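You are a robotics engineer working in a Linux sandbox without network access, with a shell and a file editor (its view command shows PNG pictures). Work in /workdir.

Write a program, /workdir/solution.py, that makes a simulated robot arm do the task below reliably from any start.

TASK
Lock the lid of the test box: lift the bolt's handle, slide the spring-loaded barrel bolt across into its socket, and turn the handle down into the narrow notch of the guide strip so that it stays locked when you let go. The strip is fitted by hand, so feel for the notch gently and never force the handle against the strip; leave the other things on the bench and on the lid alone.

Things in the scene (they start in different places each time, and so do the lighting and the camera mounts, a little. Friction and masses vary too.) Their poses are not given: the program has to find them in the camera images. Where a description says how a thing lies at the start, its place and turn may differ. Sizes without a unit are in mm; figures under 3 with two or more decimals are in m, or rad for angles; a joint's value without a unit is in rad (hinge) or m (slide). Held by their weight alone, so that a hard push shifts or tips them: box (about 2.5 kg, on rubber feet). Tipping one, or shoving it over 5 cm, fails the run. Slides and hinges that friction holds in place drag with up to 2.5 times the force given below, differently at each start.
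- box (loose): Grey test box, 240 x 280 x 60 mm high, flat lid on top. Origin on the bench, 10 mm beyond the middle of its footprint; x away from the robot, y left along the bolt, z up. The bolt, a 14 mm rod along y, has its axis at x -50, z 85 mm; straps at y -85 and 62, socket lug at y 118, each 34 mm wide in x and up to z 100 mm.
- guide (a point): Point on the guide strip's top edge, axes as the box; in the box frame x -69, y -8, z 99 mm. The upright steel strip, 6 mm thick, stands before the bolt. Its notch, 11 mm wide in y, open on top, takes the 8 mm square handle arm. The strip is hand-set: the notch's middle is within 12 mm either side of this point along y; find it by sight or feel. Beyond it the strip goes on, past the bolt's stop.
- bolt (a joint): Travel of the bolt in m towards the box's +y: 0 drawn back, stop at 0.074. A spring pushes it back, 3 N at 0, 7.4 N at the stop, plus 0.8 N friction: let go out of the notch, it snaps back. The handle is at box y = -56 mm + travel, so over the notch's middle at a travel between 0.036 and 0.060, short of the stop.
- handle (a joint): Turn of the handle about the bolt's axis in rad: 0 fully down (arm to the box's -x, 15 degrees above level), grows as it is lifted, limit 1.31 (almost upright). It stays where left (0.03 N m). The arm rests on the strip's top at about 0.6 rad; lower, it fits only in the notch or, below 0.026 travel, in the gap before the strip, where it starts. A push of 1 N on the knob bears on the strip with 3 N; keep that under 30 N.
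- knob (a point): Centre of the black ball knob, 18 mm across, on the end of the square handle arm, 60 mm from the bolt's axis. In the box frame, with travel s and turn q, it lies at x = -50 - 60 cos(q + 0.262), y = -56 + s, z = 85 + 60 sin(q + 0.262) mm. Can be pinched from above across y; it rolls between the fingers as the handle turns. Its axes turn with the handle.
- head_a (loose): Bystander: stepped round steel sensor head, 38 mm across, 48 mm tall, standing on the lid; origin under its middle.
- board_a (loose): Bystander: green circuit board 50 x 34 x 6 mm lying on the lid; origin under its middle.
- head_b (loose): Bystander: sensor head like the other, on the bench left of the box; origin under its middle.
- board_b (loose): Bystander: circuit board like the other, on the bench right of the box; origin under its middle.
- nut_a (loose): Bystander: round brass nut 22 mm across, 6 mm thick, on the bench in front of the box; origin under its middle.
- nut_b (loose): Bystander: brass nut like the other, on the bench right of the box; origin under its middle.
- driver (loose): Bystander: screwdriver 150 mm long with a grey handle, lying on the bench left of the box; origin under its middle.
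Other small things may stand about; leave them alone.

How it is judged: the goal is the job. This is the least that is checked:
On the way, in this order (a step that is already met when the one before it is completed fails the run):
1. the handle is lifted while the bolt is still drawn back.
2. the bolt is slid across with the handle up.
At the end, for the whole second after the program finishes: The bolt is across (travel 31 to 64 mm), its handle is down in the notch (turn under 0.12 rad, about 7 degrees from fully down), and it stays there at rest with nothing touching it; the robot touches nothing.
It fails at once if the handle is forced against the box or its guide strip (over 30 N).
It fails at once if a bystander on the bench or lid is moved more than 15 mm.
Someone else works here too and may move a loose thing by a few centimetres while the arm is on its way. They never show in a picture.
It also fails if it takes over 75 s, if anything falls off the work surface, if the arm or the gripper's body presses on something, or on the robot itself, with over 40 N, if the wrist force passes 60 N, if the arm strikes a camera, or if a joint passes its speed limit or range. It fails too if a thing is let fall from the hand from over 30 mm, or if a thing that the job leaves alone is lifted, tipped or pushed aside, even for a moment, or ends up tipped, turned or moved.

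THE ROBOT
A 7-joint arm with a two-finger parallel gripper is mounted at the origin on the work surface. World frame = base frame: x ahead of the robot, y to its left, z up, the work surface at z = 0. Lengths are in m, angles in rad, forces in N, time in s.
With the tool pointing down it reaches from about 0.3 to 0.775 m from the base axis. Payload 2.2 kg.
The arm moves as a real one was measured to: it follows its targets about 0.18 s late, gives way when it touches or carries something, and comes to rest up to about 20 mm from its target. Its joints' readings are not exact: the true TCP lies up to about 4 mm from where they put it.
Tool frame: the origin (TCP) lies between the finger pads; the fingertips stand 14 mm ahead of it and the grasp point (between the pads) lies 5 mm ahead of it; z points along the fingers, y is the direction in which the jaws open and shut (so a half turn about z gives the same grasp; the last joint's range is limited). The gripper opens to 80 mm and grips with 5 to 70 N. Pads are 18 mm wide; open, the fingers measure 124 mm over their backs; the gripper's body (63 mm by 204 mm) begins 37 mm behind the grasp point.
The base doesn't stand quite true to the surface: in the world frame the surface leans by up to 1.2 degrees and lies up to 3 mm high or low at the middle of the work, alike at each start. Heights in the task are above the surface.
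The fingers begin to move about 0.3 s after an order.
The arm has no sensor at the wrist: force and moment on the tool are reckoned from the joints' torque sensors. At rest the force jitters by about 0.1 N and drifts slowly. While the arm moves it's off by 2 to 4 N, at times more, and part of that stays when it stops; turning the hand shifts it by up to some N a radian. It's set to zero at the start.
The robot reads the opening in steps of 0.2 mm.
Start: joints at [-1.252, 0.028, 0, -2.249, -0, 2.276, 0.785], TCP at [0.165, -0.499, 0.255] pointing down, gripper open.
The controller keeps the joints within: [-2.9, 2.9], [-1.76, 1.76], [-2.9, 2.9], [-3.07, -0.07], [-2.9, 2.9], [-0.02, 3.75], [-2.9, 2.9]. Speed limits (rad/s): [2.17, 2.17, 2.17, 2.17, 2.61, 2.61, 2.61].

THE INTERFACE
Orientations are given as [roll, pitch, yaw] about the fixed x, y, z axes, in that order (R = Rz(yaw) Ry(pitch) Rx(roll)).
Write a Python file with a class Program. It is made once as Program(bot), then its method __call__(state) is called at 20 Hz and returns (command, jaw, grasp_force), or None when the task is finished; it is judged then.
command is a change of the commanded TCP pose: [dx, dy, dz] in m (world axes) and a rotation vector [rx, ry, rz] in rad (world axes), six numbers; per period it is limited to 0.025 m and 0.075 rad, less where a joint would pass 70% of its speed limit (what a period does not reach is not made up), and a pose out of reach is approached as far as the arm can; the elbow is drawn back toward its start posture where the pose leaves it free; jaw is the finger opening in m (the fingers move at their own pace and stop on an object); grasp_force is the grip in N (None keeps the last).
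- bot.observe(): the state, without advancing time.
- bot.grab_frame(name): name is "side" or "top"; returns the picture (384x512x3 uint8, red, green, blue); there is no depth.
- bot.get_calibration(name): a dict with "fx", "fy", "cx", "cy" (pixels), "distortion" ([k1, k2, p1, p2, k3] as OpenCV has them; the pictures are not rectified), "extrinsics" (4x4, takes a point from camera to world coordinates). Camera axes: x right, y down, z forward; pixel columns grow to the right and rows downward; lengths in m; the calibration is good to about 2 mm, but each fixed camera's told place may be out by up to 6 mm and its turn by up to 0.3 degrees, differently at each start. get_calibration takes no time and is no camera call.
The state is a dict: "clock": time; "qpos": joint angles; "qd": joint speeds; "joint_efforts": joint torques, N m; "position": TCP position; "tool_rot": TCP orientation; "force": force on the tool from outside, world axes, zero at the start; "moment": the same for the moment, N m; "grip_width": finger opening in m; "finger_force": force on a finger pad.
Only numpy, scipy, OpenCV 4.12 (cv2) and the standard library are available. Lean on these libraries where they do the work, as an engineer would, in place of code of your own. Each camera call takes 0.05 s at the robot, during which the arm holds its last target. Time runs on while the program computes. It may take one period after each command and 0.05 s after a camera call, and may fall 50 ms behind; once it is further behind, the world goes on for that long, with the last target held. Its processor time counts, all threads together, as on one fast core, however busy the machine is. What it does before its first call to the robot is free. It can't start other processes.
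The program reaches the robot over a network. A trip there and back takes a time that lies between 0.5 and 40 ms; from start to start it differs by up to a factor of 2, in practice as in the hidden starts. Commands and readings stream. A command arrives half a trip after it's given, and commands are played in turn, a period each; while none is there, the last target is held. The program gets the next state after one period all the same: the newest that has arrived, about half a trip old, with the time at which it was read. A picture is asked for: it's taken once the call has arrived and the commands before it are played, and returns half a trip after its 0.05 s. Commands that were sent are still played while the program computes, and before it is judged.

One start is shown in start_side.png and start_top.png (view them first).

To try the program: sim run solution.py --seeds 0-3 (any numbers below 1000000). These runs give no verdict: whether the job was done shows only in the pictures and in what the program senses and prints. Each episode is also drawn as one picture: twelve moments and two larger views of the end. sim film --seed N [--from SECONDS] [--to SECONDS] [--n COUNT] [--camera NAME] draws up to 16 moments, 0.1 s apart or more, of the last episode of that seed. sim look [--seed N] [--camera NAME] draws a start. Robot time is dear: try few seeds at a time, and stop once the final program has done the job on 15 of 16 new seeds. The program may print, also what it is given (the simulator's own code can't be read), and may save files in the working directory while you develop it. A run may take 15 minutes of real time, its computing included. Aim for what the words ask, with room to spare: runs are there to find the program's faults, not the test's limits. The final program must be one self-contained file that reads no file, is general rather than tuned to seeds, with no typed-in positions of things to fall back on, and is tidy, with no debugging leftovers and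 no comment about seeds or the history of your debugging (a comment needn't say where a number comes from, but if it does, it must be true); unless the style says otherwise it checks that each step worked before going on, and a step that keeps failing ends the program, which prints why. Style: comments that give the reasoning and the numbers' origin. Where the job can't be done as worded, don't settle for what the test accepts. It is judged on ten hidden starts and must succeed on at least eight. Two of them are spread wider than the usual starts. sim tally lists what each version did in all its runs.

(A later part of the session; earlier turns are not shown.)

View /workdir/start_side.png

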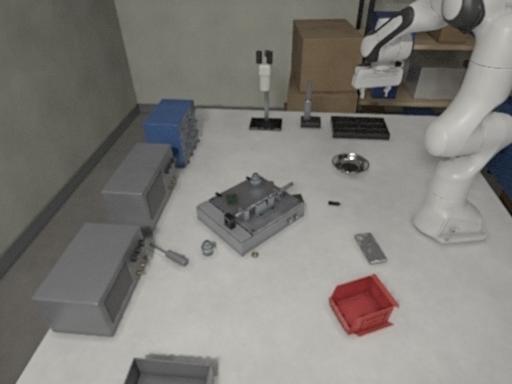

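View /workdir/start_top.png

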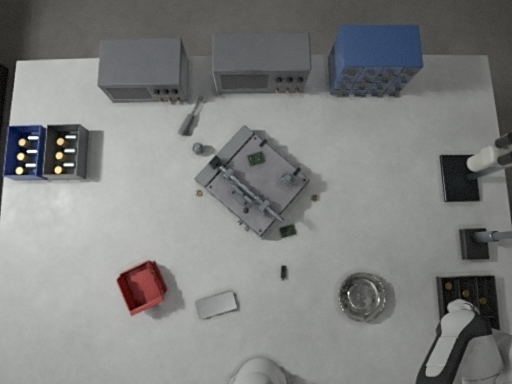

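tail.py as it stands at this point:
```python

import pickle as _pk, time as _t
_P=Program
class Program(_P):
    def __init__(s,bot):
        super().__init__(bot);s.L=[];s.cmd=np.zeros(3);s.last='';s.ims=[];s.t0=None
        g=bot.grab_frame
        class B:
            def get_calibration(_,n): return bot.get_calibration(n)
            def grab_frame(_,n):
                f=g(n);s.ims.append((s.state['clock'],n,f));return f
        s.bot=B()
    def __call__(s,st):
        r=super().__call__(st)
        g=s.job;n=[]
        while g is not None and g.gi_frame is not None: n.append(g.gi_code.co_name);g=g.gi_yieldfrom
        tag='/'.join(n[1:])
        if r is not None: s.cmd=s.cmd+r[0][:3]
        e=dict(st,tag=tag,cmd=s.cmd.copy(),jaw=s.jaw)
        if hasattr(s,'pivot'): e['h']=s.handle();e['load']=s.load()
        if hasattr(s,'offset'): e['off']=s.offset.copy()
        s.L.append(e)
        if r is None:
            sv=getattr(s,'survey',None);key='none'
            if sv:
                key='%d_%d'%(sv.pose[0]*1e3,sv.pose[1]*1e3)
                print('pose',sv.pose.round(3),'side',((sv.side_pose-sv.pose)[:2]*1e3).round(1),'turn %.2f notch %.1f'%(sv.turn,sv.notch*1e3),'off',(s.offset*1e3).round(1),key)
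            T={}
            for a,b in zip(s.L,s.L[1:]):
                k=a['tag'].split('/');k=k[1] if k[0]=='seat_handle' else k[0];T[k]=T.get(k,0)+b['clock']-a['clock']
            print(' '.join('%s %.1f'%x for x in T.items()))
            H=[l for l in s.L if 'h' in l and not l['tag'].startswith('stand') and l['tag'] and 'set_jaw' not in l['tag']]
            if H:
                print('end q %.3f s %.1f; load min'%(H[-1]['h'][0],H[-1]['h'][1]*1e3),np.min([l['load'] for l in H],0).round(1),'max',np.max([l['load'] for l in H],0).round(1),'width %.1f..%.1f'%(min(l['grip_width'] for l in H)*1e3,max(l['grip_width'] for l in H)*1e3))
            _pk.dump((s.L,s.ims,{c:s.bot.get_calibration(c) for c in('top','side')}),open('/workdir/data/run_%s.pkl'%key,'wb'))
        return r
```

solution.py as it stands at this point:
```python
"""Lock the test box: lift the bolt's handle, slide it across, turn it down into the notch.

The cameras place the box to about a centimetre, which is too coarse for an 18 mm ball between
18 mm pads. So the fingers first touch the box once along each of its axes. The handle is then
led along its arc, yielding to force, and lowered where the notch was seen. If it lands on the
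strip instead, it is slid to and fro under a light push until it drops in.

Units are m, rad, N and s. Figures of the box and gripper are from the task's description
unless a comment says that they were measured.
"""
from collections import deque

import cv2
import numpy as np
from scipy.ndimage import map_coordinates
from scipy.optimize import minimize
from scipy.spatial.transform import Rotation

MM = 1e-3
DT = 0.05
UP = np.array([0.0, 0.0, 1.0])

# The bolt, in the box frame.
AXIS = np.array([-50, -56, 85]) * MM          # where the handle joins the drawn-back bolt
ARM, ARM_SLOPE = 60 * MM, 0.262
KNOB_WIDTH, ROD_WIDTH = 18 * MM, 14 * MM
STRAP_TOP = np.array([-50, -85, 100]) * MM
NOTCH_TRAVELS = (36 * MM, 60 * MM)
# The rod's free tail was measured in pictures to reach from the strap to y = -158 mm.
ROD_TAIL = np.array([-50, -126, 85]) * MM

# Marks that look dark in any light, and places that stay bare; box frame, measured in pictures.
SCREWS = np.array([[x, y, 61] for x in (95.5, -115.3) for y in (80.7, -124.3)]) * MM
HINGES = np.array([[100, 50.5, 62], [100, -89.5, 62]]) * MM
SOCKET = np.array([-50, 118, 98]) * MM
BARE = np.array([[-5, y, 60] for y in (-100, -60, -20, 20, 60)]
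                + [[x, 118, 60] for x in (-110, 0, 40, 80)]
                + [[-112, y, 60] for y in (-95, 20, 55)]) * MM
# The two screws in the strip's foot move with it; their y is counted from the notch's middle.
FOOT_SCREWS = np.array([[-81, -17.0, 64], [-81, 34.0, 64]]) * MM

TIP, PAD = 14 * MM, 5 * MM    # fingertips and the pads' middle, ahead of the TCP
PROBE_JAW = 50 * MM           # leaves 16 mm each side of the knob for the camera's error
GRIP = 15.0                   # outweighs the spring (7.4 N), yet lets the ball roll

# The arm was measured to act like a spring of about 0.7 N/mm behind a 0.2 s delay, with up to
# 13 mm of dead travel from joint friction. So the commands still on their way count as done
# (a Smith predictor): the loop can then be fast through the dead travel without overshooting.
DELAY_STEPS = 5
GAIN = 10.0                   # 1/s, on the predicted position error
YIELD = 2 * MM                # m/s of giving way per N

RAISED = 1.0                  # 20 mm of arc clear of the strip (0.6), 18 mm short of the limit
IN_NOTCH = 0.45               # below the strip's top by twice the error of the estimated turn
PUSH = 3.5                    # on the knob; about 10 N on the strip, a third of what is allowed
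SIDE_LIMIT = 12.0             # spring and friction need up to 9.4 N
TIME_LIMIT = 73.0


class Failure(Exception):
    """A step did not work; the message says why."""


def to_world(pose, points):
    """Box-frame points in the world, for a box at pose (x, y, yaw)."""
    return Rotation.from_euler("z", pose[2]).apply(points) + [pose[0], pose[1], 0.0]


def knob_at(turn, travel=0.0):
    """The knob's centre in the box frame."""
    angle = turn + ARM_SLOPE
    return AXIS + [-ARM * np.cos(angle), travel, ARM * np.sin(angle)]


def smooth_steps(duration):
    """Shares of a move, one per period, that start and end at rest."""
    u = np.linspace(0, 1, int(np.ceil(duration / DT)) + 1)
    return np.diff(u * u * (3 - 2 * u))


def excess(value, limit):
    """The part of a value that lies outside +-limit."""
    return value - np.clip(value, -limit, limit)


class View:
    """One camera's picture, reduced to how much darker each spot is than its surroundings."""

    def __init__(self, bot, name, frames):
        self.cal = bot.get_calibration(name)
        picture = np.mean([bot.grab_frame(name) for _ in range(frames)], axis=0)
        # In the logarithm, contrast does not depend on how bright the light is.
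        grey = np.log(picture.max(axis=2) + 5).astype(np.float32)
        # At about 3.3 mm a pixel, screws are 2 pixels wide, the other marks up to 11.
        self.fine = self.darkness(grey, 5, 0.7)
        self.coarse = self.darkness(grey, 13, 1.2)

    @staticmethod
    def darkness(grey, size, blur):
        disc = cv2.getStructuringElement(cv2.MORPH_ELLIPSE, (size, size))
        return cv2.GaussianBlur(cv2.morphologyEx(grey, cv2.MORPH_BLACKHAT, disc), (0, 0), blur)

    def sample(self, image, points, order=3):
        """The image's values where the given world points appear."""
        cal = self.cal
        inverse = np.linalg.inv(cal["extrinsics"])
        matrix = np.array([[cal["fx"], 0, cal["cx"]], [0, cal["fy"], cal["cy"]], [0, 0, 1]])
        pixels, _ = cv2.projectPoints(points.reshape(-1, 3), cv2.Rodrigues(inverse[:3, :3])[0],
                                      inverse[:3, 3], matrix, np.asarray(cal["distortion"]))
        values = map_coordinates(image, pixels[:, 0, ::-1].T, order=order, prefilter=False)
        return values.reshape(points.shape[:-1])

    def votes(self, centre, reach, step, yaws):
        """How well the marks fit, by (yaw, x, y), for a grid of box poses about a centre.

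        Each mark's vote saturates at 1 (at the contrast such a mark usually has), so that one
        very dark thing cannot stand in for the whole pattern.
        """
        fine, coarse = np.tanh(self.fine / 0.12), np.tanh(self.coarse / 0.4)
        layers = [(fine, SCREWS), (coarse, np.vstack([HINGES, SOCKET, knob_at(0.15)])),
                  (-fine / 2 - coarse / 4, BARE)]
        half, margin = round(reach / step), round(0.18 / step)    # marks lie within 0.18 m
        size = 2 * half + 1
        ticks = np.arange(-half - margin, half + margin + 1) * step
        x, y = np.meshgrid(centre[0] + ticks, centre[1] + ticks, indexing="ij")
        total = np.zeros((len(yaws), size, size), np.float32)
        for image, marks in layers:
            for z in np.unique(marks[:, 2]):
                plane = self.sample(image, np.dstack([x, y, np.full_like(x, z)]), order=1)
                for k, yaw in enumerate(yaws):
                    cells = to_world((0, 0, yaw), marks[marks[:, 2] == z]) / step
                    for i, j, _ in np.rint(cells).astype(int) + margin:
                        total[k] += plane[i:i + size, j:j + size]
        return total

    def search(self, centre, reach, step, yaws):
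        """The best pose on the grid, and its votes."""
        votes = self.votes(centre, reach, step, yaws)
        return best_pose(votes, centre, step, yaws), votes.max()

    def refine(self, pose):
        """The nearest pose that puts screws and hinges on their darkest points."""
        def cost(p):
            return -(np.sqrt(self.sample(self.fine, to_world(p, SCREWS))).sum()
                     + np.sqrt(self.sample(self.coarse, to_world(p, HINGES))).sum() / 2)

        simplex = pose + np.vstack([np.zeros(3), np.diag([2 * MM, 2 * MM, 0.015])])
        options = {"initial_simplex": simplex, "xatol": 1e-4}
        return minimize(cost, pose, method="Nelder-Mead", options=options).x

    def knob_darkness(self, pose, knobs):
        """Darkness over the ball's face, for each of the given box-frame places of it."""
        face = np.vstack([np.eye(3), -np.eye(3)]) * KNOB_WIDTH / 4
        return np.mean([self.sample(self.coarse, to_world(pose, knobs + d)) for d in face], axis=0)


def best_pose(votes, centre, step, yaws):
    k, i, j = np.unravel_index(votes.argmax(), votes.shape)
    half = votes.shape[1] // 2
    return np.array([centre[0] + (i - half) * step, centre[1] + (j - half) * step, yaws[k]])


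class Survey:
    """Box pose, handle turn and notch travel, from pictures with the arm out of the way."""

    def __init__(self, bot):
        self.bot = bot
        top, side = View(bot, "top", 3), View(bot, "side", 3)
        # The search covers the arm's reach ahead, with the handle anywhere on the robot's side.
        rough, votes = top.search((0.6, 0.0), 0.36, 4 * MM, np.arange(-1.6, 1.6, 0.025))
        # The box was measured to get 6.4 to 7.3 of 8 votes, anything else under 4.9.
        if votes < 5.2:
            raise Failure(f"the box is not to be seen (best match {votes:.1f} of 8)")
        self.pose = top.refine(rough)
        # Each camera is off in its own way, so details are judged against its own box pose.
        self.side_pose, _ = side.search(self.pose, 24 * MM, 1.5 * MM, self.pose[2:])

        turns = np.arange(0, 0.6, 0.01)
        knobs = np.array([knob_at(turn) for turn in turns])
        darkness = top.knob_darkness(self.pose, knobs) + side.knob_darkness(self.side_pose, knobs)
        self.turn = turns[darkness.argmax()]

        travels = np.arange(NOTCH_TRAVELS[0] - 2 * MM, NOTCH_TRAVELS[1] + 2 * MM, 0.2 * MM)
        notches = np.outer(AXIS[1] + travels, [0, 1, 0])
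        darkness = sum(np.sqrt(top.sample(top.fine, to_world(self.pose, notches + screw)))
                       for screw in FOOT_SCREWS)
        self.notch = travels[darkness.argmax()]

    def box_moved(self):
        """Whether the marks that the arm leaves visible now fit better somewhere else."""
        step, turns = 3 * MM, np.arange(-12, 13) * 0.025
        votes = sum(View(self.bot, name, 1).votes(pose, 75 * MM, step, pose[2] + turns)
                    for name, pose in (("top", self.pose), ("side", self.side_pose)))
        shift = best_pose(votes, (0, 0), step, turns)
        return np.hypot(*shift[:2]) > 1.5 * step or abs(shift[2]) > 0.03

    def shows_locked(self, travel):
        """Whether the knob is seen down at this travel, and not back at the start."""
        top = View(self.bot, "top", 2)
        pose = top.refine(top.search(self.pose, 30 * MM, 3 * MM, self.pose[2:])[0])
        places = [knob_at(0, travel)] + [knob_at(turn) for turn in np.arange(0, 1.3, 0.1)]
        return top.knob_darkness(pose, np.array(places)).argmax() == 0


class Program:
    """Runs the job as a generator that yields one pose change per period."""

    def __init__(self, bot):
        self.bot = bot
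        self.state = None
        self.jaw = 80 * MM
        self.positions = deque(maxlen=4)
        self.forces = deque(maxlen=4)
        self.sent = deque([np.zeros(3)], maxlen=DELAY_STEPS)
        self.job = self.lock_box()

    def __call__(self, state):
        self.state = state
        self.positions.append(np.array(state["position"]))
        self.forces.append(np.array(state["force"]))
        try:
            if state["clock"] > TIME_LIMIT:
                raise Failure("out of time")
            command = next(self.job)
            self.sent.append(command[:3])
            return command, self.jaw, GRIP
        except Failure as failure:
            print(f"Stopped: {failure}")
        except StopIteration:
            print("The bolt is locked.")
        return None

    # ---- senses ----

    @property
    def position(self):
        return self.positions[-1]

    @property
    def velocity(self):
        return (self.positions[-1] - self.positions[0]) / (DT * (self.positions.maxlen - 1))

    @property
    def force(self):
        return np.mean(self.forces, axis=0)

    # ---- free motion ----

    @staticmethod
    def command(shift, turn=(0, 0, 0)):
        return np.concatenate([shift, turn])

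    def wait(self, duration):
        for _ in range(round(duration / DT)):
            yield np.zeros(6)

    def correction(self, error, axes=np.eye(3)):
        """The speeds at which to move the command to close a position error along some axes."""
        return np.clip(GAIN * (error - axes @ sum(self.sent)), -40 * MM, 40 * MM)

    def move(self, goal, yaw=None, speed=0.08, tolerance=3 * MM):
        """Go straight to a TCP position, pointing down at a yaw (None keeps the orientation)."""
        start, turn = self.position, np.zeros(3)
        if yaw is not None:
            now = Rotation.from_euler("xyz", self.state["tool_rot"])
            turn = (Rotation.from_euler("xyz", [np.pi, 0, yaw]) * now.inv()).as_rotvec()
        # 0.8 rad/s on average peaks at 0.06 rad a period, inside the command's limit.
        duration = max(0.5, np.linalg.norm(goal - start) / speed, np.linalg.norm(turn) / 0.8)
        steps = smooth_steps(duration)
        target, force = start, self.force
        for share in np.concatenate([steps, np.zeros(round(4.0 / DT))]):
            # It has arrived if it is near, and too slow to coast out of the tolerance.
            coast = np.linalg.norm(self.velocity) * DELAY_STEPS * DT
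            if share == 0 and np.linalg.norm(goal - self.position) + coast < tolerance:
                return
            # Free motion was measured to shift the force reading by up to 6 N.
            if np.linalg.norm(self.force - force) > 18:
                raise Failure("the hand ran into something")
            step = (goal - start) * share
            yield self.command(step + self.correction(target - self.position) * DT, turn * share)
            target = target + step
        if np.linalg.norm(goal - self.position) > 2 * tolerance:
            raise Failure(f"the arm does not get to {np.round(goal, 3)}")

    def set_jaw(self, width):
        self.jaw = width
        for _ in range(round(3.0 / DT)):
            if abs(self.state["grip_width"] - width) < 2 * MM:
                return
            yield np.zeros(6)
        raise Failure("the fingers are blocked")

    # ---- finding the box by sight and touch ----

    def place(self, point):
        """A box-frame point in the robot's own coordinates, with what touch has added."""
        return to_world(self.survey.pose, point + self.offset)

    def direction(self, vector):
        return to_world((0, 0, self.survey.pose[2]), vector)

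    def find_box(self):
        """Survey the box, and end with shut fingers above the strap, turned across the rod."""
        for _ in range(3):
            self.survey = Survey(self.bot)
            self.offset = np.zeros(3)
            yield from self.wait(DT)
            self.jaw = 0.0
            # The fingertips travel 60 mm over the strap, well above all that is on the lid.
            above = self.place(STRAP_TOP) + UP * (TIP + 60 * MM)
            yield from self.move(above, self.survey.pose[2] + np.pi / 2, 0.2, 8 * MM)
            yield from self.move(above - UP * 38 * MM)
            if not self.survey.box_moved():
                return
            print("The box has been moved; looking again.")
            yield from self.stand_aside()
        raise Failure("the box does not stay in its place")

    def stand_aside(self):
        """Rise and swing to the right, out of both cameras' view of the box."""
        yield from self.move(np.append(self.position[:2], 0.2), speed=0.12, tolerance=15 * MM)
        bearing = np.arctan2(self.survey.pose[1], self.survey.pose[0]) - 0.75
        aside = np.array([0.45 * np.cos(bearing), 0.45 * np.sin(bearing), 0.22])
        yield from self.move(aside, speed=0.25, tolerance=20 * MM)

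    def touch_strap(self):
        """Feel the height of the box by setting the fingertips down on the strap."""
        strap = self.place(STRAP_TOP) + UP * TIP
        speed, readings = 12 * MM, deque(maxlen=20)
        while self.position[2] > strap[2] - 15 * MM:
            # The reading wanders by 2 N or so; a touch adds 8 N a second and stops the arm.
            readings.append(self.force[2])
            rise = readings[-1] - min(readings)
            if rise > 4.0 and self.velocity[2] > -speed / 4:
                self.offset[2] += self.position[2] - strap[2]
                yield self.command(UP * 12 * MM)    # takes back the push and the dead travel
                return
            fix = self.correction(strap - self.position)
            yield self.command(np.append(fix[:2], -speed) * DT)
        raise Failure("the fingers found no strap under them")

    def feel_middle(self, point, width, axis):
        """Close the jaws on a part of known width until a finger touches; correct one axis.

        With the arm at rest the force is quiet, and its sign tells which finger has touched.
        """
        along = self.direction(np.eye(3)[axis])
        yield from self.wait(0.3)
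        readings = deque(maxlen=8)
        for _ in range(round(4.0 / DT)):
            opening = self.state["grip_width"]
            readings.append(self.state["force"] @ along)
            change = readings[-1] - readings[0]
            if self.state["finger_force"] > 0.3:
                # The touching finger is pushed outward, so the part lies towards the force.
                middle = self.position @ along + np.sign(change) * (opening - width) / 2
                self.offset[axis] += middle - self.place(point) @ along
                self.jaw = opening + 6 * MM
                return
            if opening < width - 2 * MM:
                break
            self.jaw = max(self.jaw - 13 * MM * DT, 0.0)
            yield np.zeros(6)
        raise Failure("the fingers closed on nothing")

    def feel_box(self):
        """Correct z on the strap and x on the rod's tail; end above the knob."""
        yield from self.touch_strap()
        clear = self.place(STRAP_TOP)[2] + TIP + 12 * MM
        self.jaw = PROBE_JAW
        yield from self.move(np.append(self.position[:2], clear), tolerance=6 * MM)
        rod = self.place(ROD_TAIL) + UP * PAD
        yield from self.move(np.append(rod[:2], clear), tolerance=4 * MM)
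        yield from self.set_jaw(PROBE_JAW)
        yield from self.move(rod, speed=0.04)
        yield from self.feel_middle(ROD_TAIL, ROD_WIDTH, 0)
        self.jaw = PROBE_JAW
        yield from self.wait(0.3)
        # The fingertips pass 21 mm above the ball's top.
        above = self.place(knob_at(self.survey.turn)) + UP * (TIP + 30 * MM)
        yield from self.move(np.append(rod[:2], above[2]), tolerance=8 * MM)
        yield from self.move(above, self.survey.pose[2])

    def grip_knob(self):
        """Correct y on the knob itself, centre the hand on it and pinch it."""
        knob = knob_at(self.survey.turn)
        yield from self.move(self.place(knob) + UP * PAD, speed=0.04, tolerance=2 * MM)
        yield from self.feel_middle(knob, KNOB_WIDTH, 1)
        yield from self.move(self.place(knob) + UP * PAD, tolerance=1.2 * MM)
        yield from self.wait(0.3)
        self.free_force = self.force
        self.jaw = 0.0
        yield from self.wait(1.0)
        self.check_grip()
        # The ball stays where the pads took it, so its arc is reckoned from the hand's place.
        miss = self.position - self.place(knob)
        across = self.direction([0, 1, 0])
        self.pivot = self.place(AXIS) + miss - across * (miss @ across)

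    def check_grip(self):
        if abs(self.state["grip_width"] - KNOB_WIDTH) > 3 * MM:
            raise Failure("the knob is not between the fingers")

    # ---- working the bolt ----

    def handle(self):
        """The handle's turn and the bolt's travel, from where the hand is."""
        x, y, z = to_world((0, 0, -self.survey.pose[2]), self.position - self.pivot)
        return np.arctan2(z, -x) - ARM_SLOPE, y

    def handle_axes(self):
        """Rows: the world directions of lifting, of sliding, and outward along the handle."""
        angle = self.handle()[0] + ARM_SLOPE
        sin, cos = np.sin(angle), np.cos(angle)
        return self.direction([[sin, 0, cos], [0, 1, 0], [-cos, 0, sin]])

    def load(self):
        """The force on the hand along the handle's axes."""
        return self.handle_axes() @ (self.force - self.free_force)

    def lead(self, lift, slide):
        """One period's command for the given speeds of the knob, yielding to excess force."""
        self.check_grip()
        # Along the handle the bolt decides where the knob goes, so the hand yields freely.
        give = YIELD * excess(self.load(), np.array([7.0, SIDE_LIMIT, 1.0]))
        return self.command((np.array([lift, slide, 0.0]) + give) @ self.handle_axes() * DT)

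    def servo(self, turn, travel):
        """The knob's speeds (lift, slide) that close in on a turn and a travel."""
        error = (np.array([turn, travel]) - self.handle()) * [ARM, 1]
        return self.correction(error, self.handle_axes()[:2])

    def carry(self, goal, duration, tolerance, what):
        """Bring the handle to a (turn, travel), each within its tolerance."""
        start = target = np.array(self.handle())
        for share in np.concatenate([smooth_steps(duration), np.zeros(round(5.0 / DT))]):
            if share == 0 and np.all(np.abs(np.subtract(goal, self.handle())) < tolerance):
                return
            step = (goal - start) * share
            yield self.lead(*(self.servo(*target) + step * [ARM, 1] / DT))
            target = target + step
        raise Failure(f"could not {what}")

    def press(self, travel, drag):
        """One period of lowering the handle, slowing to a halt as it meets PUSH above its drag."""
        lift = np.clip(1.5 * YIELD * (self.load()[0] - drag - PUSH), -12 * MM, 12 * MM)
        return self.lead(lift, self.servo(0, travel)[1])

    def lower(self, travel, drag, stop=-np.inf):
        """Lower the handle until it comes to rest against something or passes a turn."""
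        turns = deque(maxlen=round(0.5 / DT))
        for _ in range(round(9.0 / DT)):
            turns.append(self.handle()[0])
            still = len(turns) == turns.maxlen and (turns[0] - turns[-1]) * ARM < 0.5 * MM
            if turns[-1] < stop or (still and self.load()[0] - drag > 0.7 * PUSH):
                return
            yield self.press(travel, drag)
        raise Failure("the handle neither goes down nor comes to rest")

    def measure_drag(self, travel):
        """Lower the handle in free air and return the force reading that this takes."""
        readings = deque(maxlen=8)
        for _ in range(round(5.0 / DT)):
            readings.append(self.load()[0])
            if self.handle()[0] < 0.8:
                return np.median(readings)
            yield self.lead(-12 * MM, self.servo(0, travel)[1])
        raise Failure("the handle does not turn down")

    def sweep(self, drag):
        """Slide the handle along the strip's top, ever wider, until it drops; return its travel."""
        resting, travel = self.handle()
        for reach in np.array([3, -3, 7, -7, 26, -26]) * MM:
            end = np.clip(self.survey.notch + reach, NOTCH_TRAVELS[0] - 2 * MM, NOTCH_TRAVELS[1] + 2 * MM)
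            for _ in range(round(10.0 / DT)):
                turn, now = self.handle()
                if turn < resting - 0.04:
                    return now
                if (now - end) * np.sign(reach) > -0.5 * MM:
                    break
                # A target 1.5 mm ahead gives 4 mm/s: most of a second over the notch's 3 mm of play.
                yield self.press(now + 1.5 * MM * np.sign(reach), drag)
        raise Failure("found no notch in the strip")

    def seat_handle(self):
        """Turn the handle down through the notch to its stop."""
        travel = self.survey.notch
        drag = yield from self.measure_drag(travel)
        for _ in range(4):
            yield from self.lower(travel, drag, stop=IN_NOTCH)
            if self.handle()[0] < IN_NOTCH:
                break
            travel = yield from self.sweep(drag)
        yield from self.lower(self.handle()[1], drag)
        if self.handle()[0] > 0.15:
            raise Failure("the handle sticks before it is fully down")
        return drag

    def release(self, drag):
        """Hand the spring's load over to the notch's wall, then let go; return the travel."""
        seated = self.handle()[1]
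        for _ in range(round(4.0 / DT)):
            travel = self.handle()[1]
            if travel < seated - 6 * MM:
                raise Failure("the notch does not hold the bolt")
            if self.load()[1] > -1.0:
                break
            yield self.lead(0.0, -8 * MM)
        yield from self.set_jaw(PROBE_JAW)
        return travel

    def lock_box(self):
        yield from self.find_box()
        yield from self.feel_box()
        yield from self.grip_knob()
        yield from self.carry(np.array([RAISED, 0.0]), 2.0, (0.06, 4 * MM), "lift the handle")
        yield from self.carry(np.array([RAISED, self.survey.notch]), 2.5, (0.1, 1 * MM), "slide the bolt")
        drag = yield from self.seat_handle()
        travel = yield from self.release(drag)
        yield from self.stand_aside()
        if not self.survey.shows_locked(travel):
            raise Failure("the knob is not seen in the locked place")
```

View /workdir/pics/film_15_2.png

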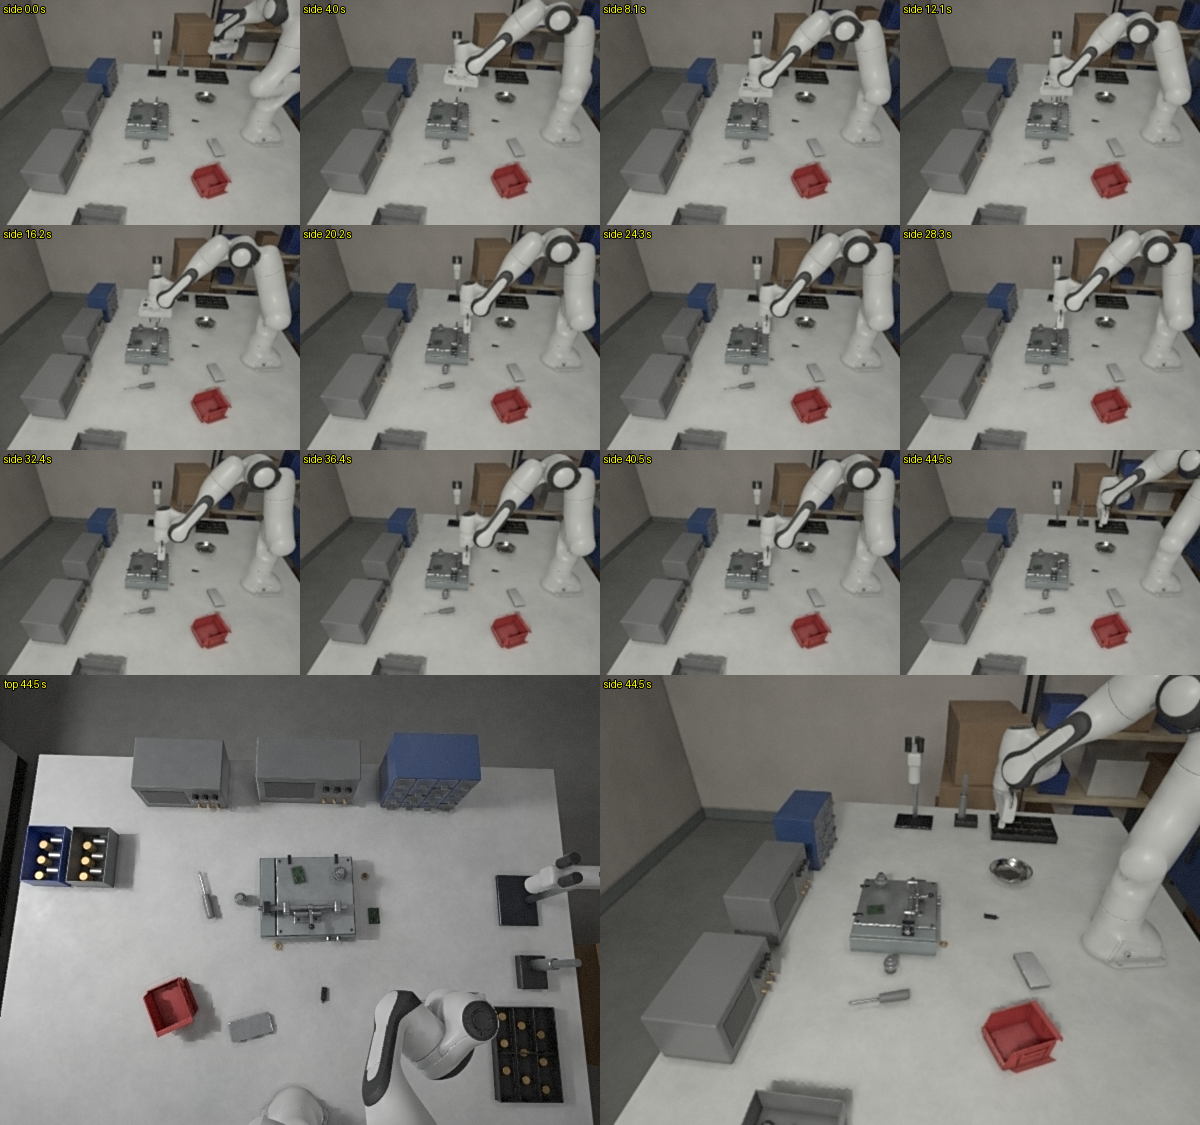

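```bash
cd /workdir; python3 - <<'E'
s=open('solution.py').read()
def rep(a,b):
    global s
    assert s.count(a)==1,a
    s=s.replace(a,b)
a=s.index('    def find_box(');b=s.index('    def stand_aside(')
s=s[:a]+'''    def find_box(self):
        """Survey the box, and end with shut fingers above the strap, turned across the rod."""
        self.survey = Survey(self.bot)
        self.offset = np.zeros(3)
        yield from self.wait(DT)    # for a fresh state after the pictures
        self.jaw = 0.0
        # The fingertips arrive 60 mm over the strap, well above all that is on the lid.
        above = self.place(STRAP_TOP) + UP * (TIP + 60 * MM)
        yield from self.move(above, self.survey.pose[2] + np.pi / 2, 0.2, 10 * MM)
        yield from self.check_box()
        yield from self.move(above - UP * 42 * MM, tolerance=5 * MM)
        yield from self.check_box()

    def check_box(self):
        if self.survey.box_moved():
            raise Failure("the box has been moved")
        yield from self.wait(DT)

'''+s[b:]
rep('''        yield from self.move(above, self.survey.pose[2])
''','''        yield from self.move(above, self.survey.pose[2], tolerance=4 * MM)
        yield from self.check_box()
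''')
rep("yield from self.move(rod, speed=0.04)","yield from self.move(rod, speed=0.04, tolerance=4 * MM)")
rep('''            yield self.lead(0.0, -8 * MM)
''','''            # The push comes off too, so that the hand does not spring down when it opens.
            yield self.lead(YIELD * max(self.load()[0] - drag, 0.0), -8 * MM)
''')
rep('''    def lock_box(self):
        yield from self.find_box()
        yield from self.feel_box()
        yield from self.grip_knob()
''','''    def take_knob(self):
        """Find and pinch the knob, starting afresh from new pictures if a step goes wrong."""
        for tries_left in (2, 1, 0):
            try:
                yield from self.find_box()
                yield from self.feel_box()
                yield from self.grip_knob()
                return
            except Failure as failure:
                if not tries_left:
                    raise
                print(f"Looking again: {failure}")
            if self.survey is not None:
                yield from self.set_jaw(PROBE_JAW)
                yield from self.stand_aside()

    def lock_box(self):
        yield from self.take_knob()
''')
rep("        self.state = None\n","        self.state = None\n        self.survey = None\n")
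rep("RAISED, 0.0]), 2.0,","RAISED, 0.0]), 2.8,")
open('solution.py','w').write(s)
t=open('tail.py').read().replace("k[0]=='seat_handle'","k[0] in('seat_handle','take_knob')");open('tail.py','w').write(t)
E
cat solution.py tail.py > dev.py; sim run dev.py --seeds 8-11
```

```text
seed 8: ran (27.6 s, 0.8 s of it while the program computed)
  peaks (forces smoothed over 0.04 s; joint_speed as a share of its limit): {'wrist_N': 1.96, 'joint_speed': 0.69}
  printed:
    Looking again: the arm does not get to [0.62  0.077 0.174]
    Looking again: the arm does not get to [0.619 0.077 0.174]
    Stopped: the arm does not get to [0.62  0.077 0.174]
    pose [0.615 0.175 0.578] side [-3.  -4.5] turn 0.12 notch 57.6 off [0. 0. 0.] 614_175
    find_box 21.3 set_jaw 1.7 stand_aside 3.3
seed 9: ran (44.33 s, 0.28 s of it while the program computed)
  peaks (forces smoothed over 0.04 s; joint_speed as a share of its limit): {'wrist_N': 12.95, 'joint_speed': 0.49}
  printed:
    The bolt is locked.
    pose [0.587 0.059 0.092] side [-4.5 13.5] turn 0.28 notch 53.8 off [-5.9 -1.7 -4.3] 587_58
    find_box 5.8 feel_box 12.9 grip_knob 7.0 carry 5.6 measure_drag 1.5 lower 5.1 release 2.1 stand_aside 2.9
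    end q 0.015 s 52.2; load min [-4.  -8.  -6.4] max [6.3 0.4 6.1] width 16.8..16.8
seed 10: ran (50.36 s, 0.29 s of it while the program computed)
  peaks (forces smoothed over 0.04 s; joint_speed as a share of its limit): {'wrist_N': 9.05, 'joint_speed': 0.49}
  printed:
    The bolt is locked.
    pose [ 0.588 -0.129 -0.447] side [-1.5 13.5] turn 0.09 notch 48.6 off [ 2.5 -1.5 -4.4] 588_-128
    find_box 5.3 feel_box 13.0 grip_knob 7.1 carry 5.6 measure_drag 2.3 lower 7.8 sweep 1.8 release 3.0 stand_aside 3.1
    end q 0.057 s 48.4; load min [-3.7 -8.9 -7.3] max [ 6.7 -0.3  5.6] width 16.8..16.8
seed 11: ran (44.17 s, 0.29 s of it while the program computed)
  peaks (forces smoothed over 0.04 s; joint_speed as a share of its limit): {'wrist_N': 8.85, 'joint_speed': 0.47}
  printed:
    The bolt is locked.
    pose [ 0.63  -0.074 -0.123] side [15.  -1.5] turn 0.28 notch 40.0 off [ 6.6  1.1 -4.7] 629_-74
    find_box 5.6 feel_box 13.1 grip_knob 7.0 carry 5.5 measure_drag 1.8 lower 5.1 release 1.6 stand_aside 3.0
    end q 0.005 s 38.6; load min [-3.7 -6.9 -6. ] max [ 8.1 -0.4  5.4] width 16.8..16.8
seed 8 drawn, picture: /workdir/pics/film_19_8.png
seed 9 drawn, picture: /workdir/pics/film_19_9.png
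seed 10 drawn, picture: /workdir/pics/film_19_10.png
seed 11 drawn, picture: /workdir/pics/film_19_11.png
4 run
```

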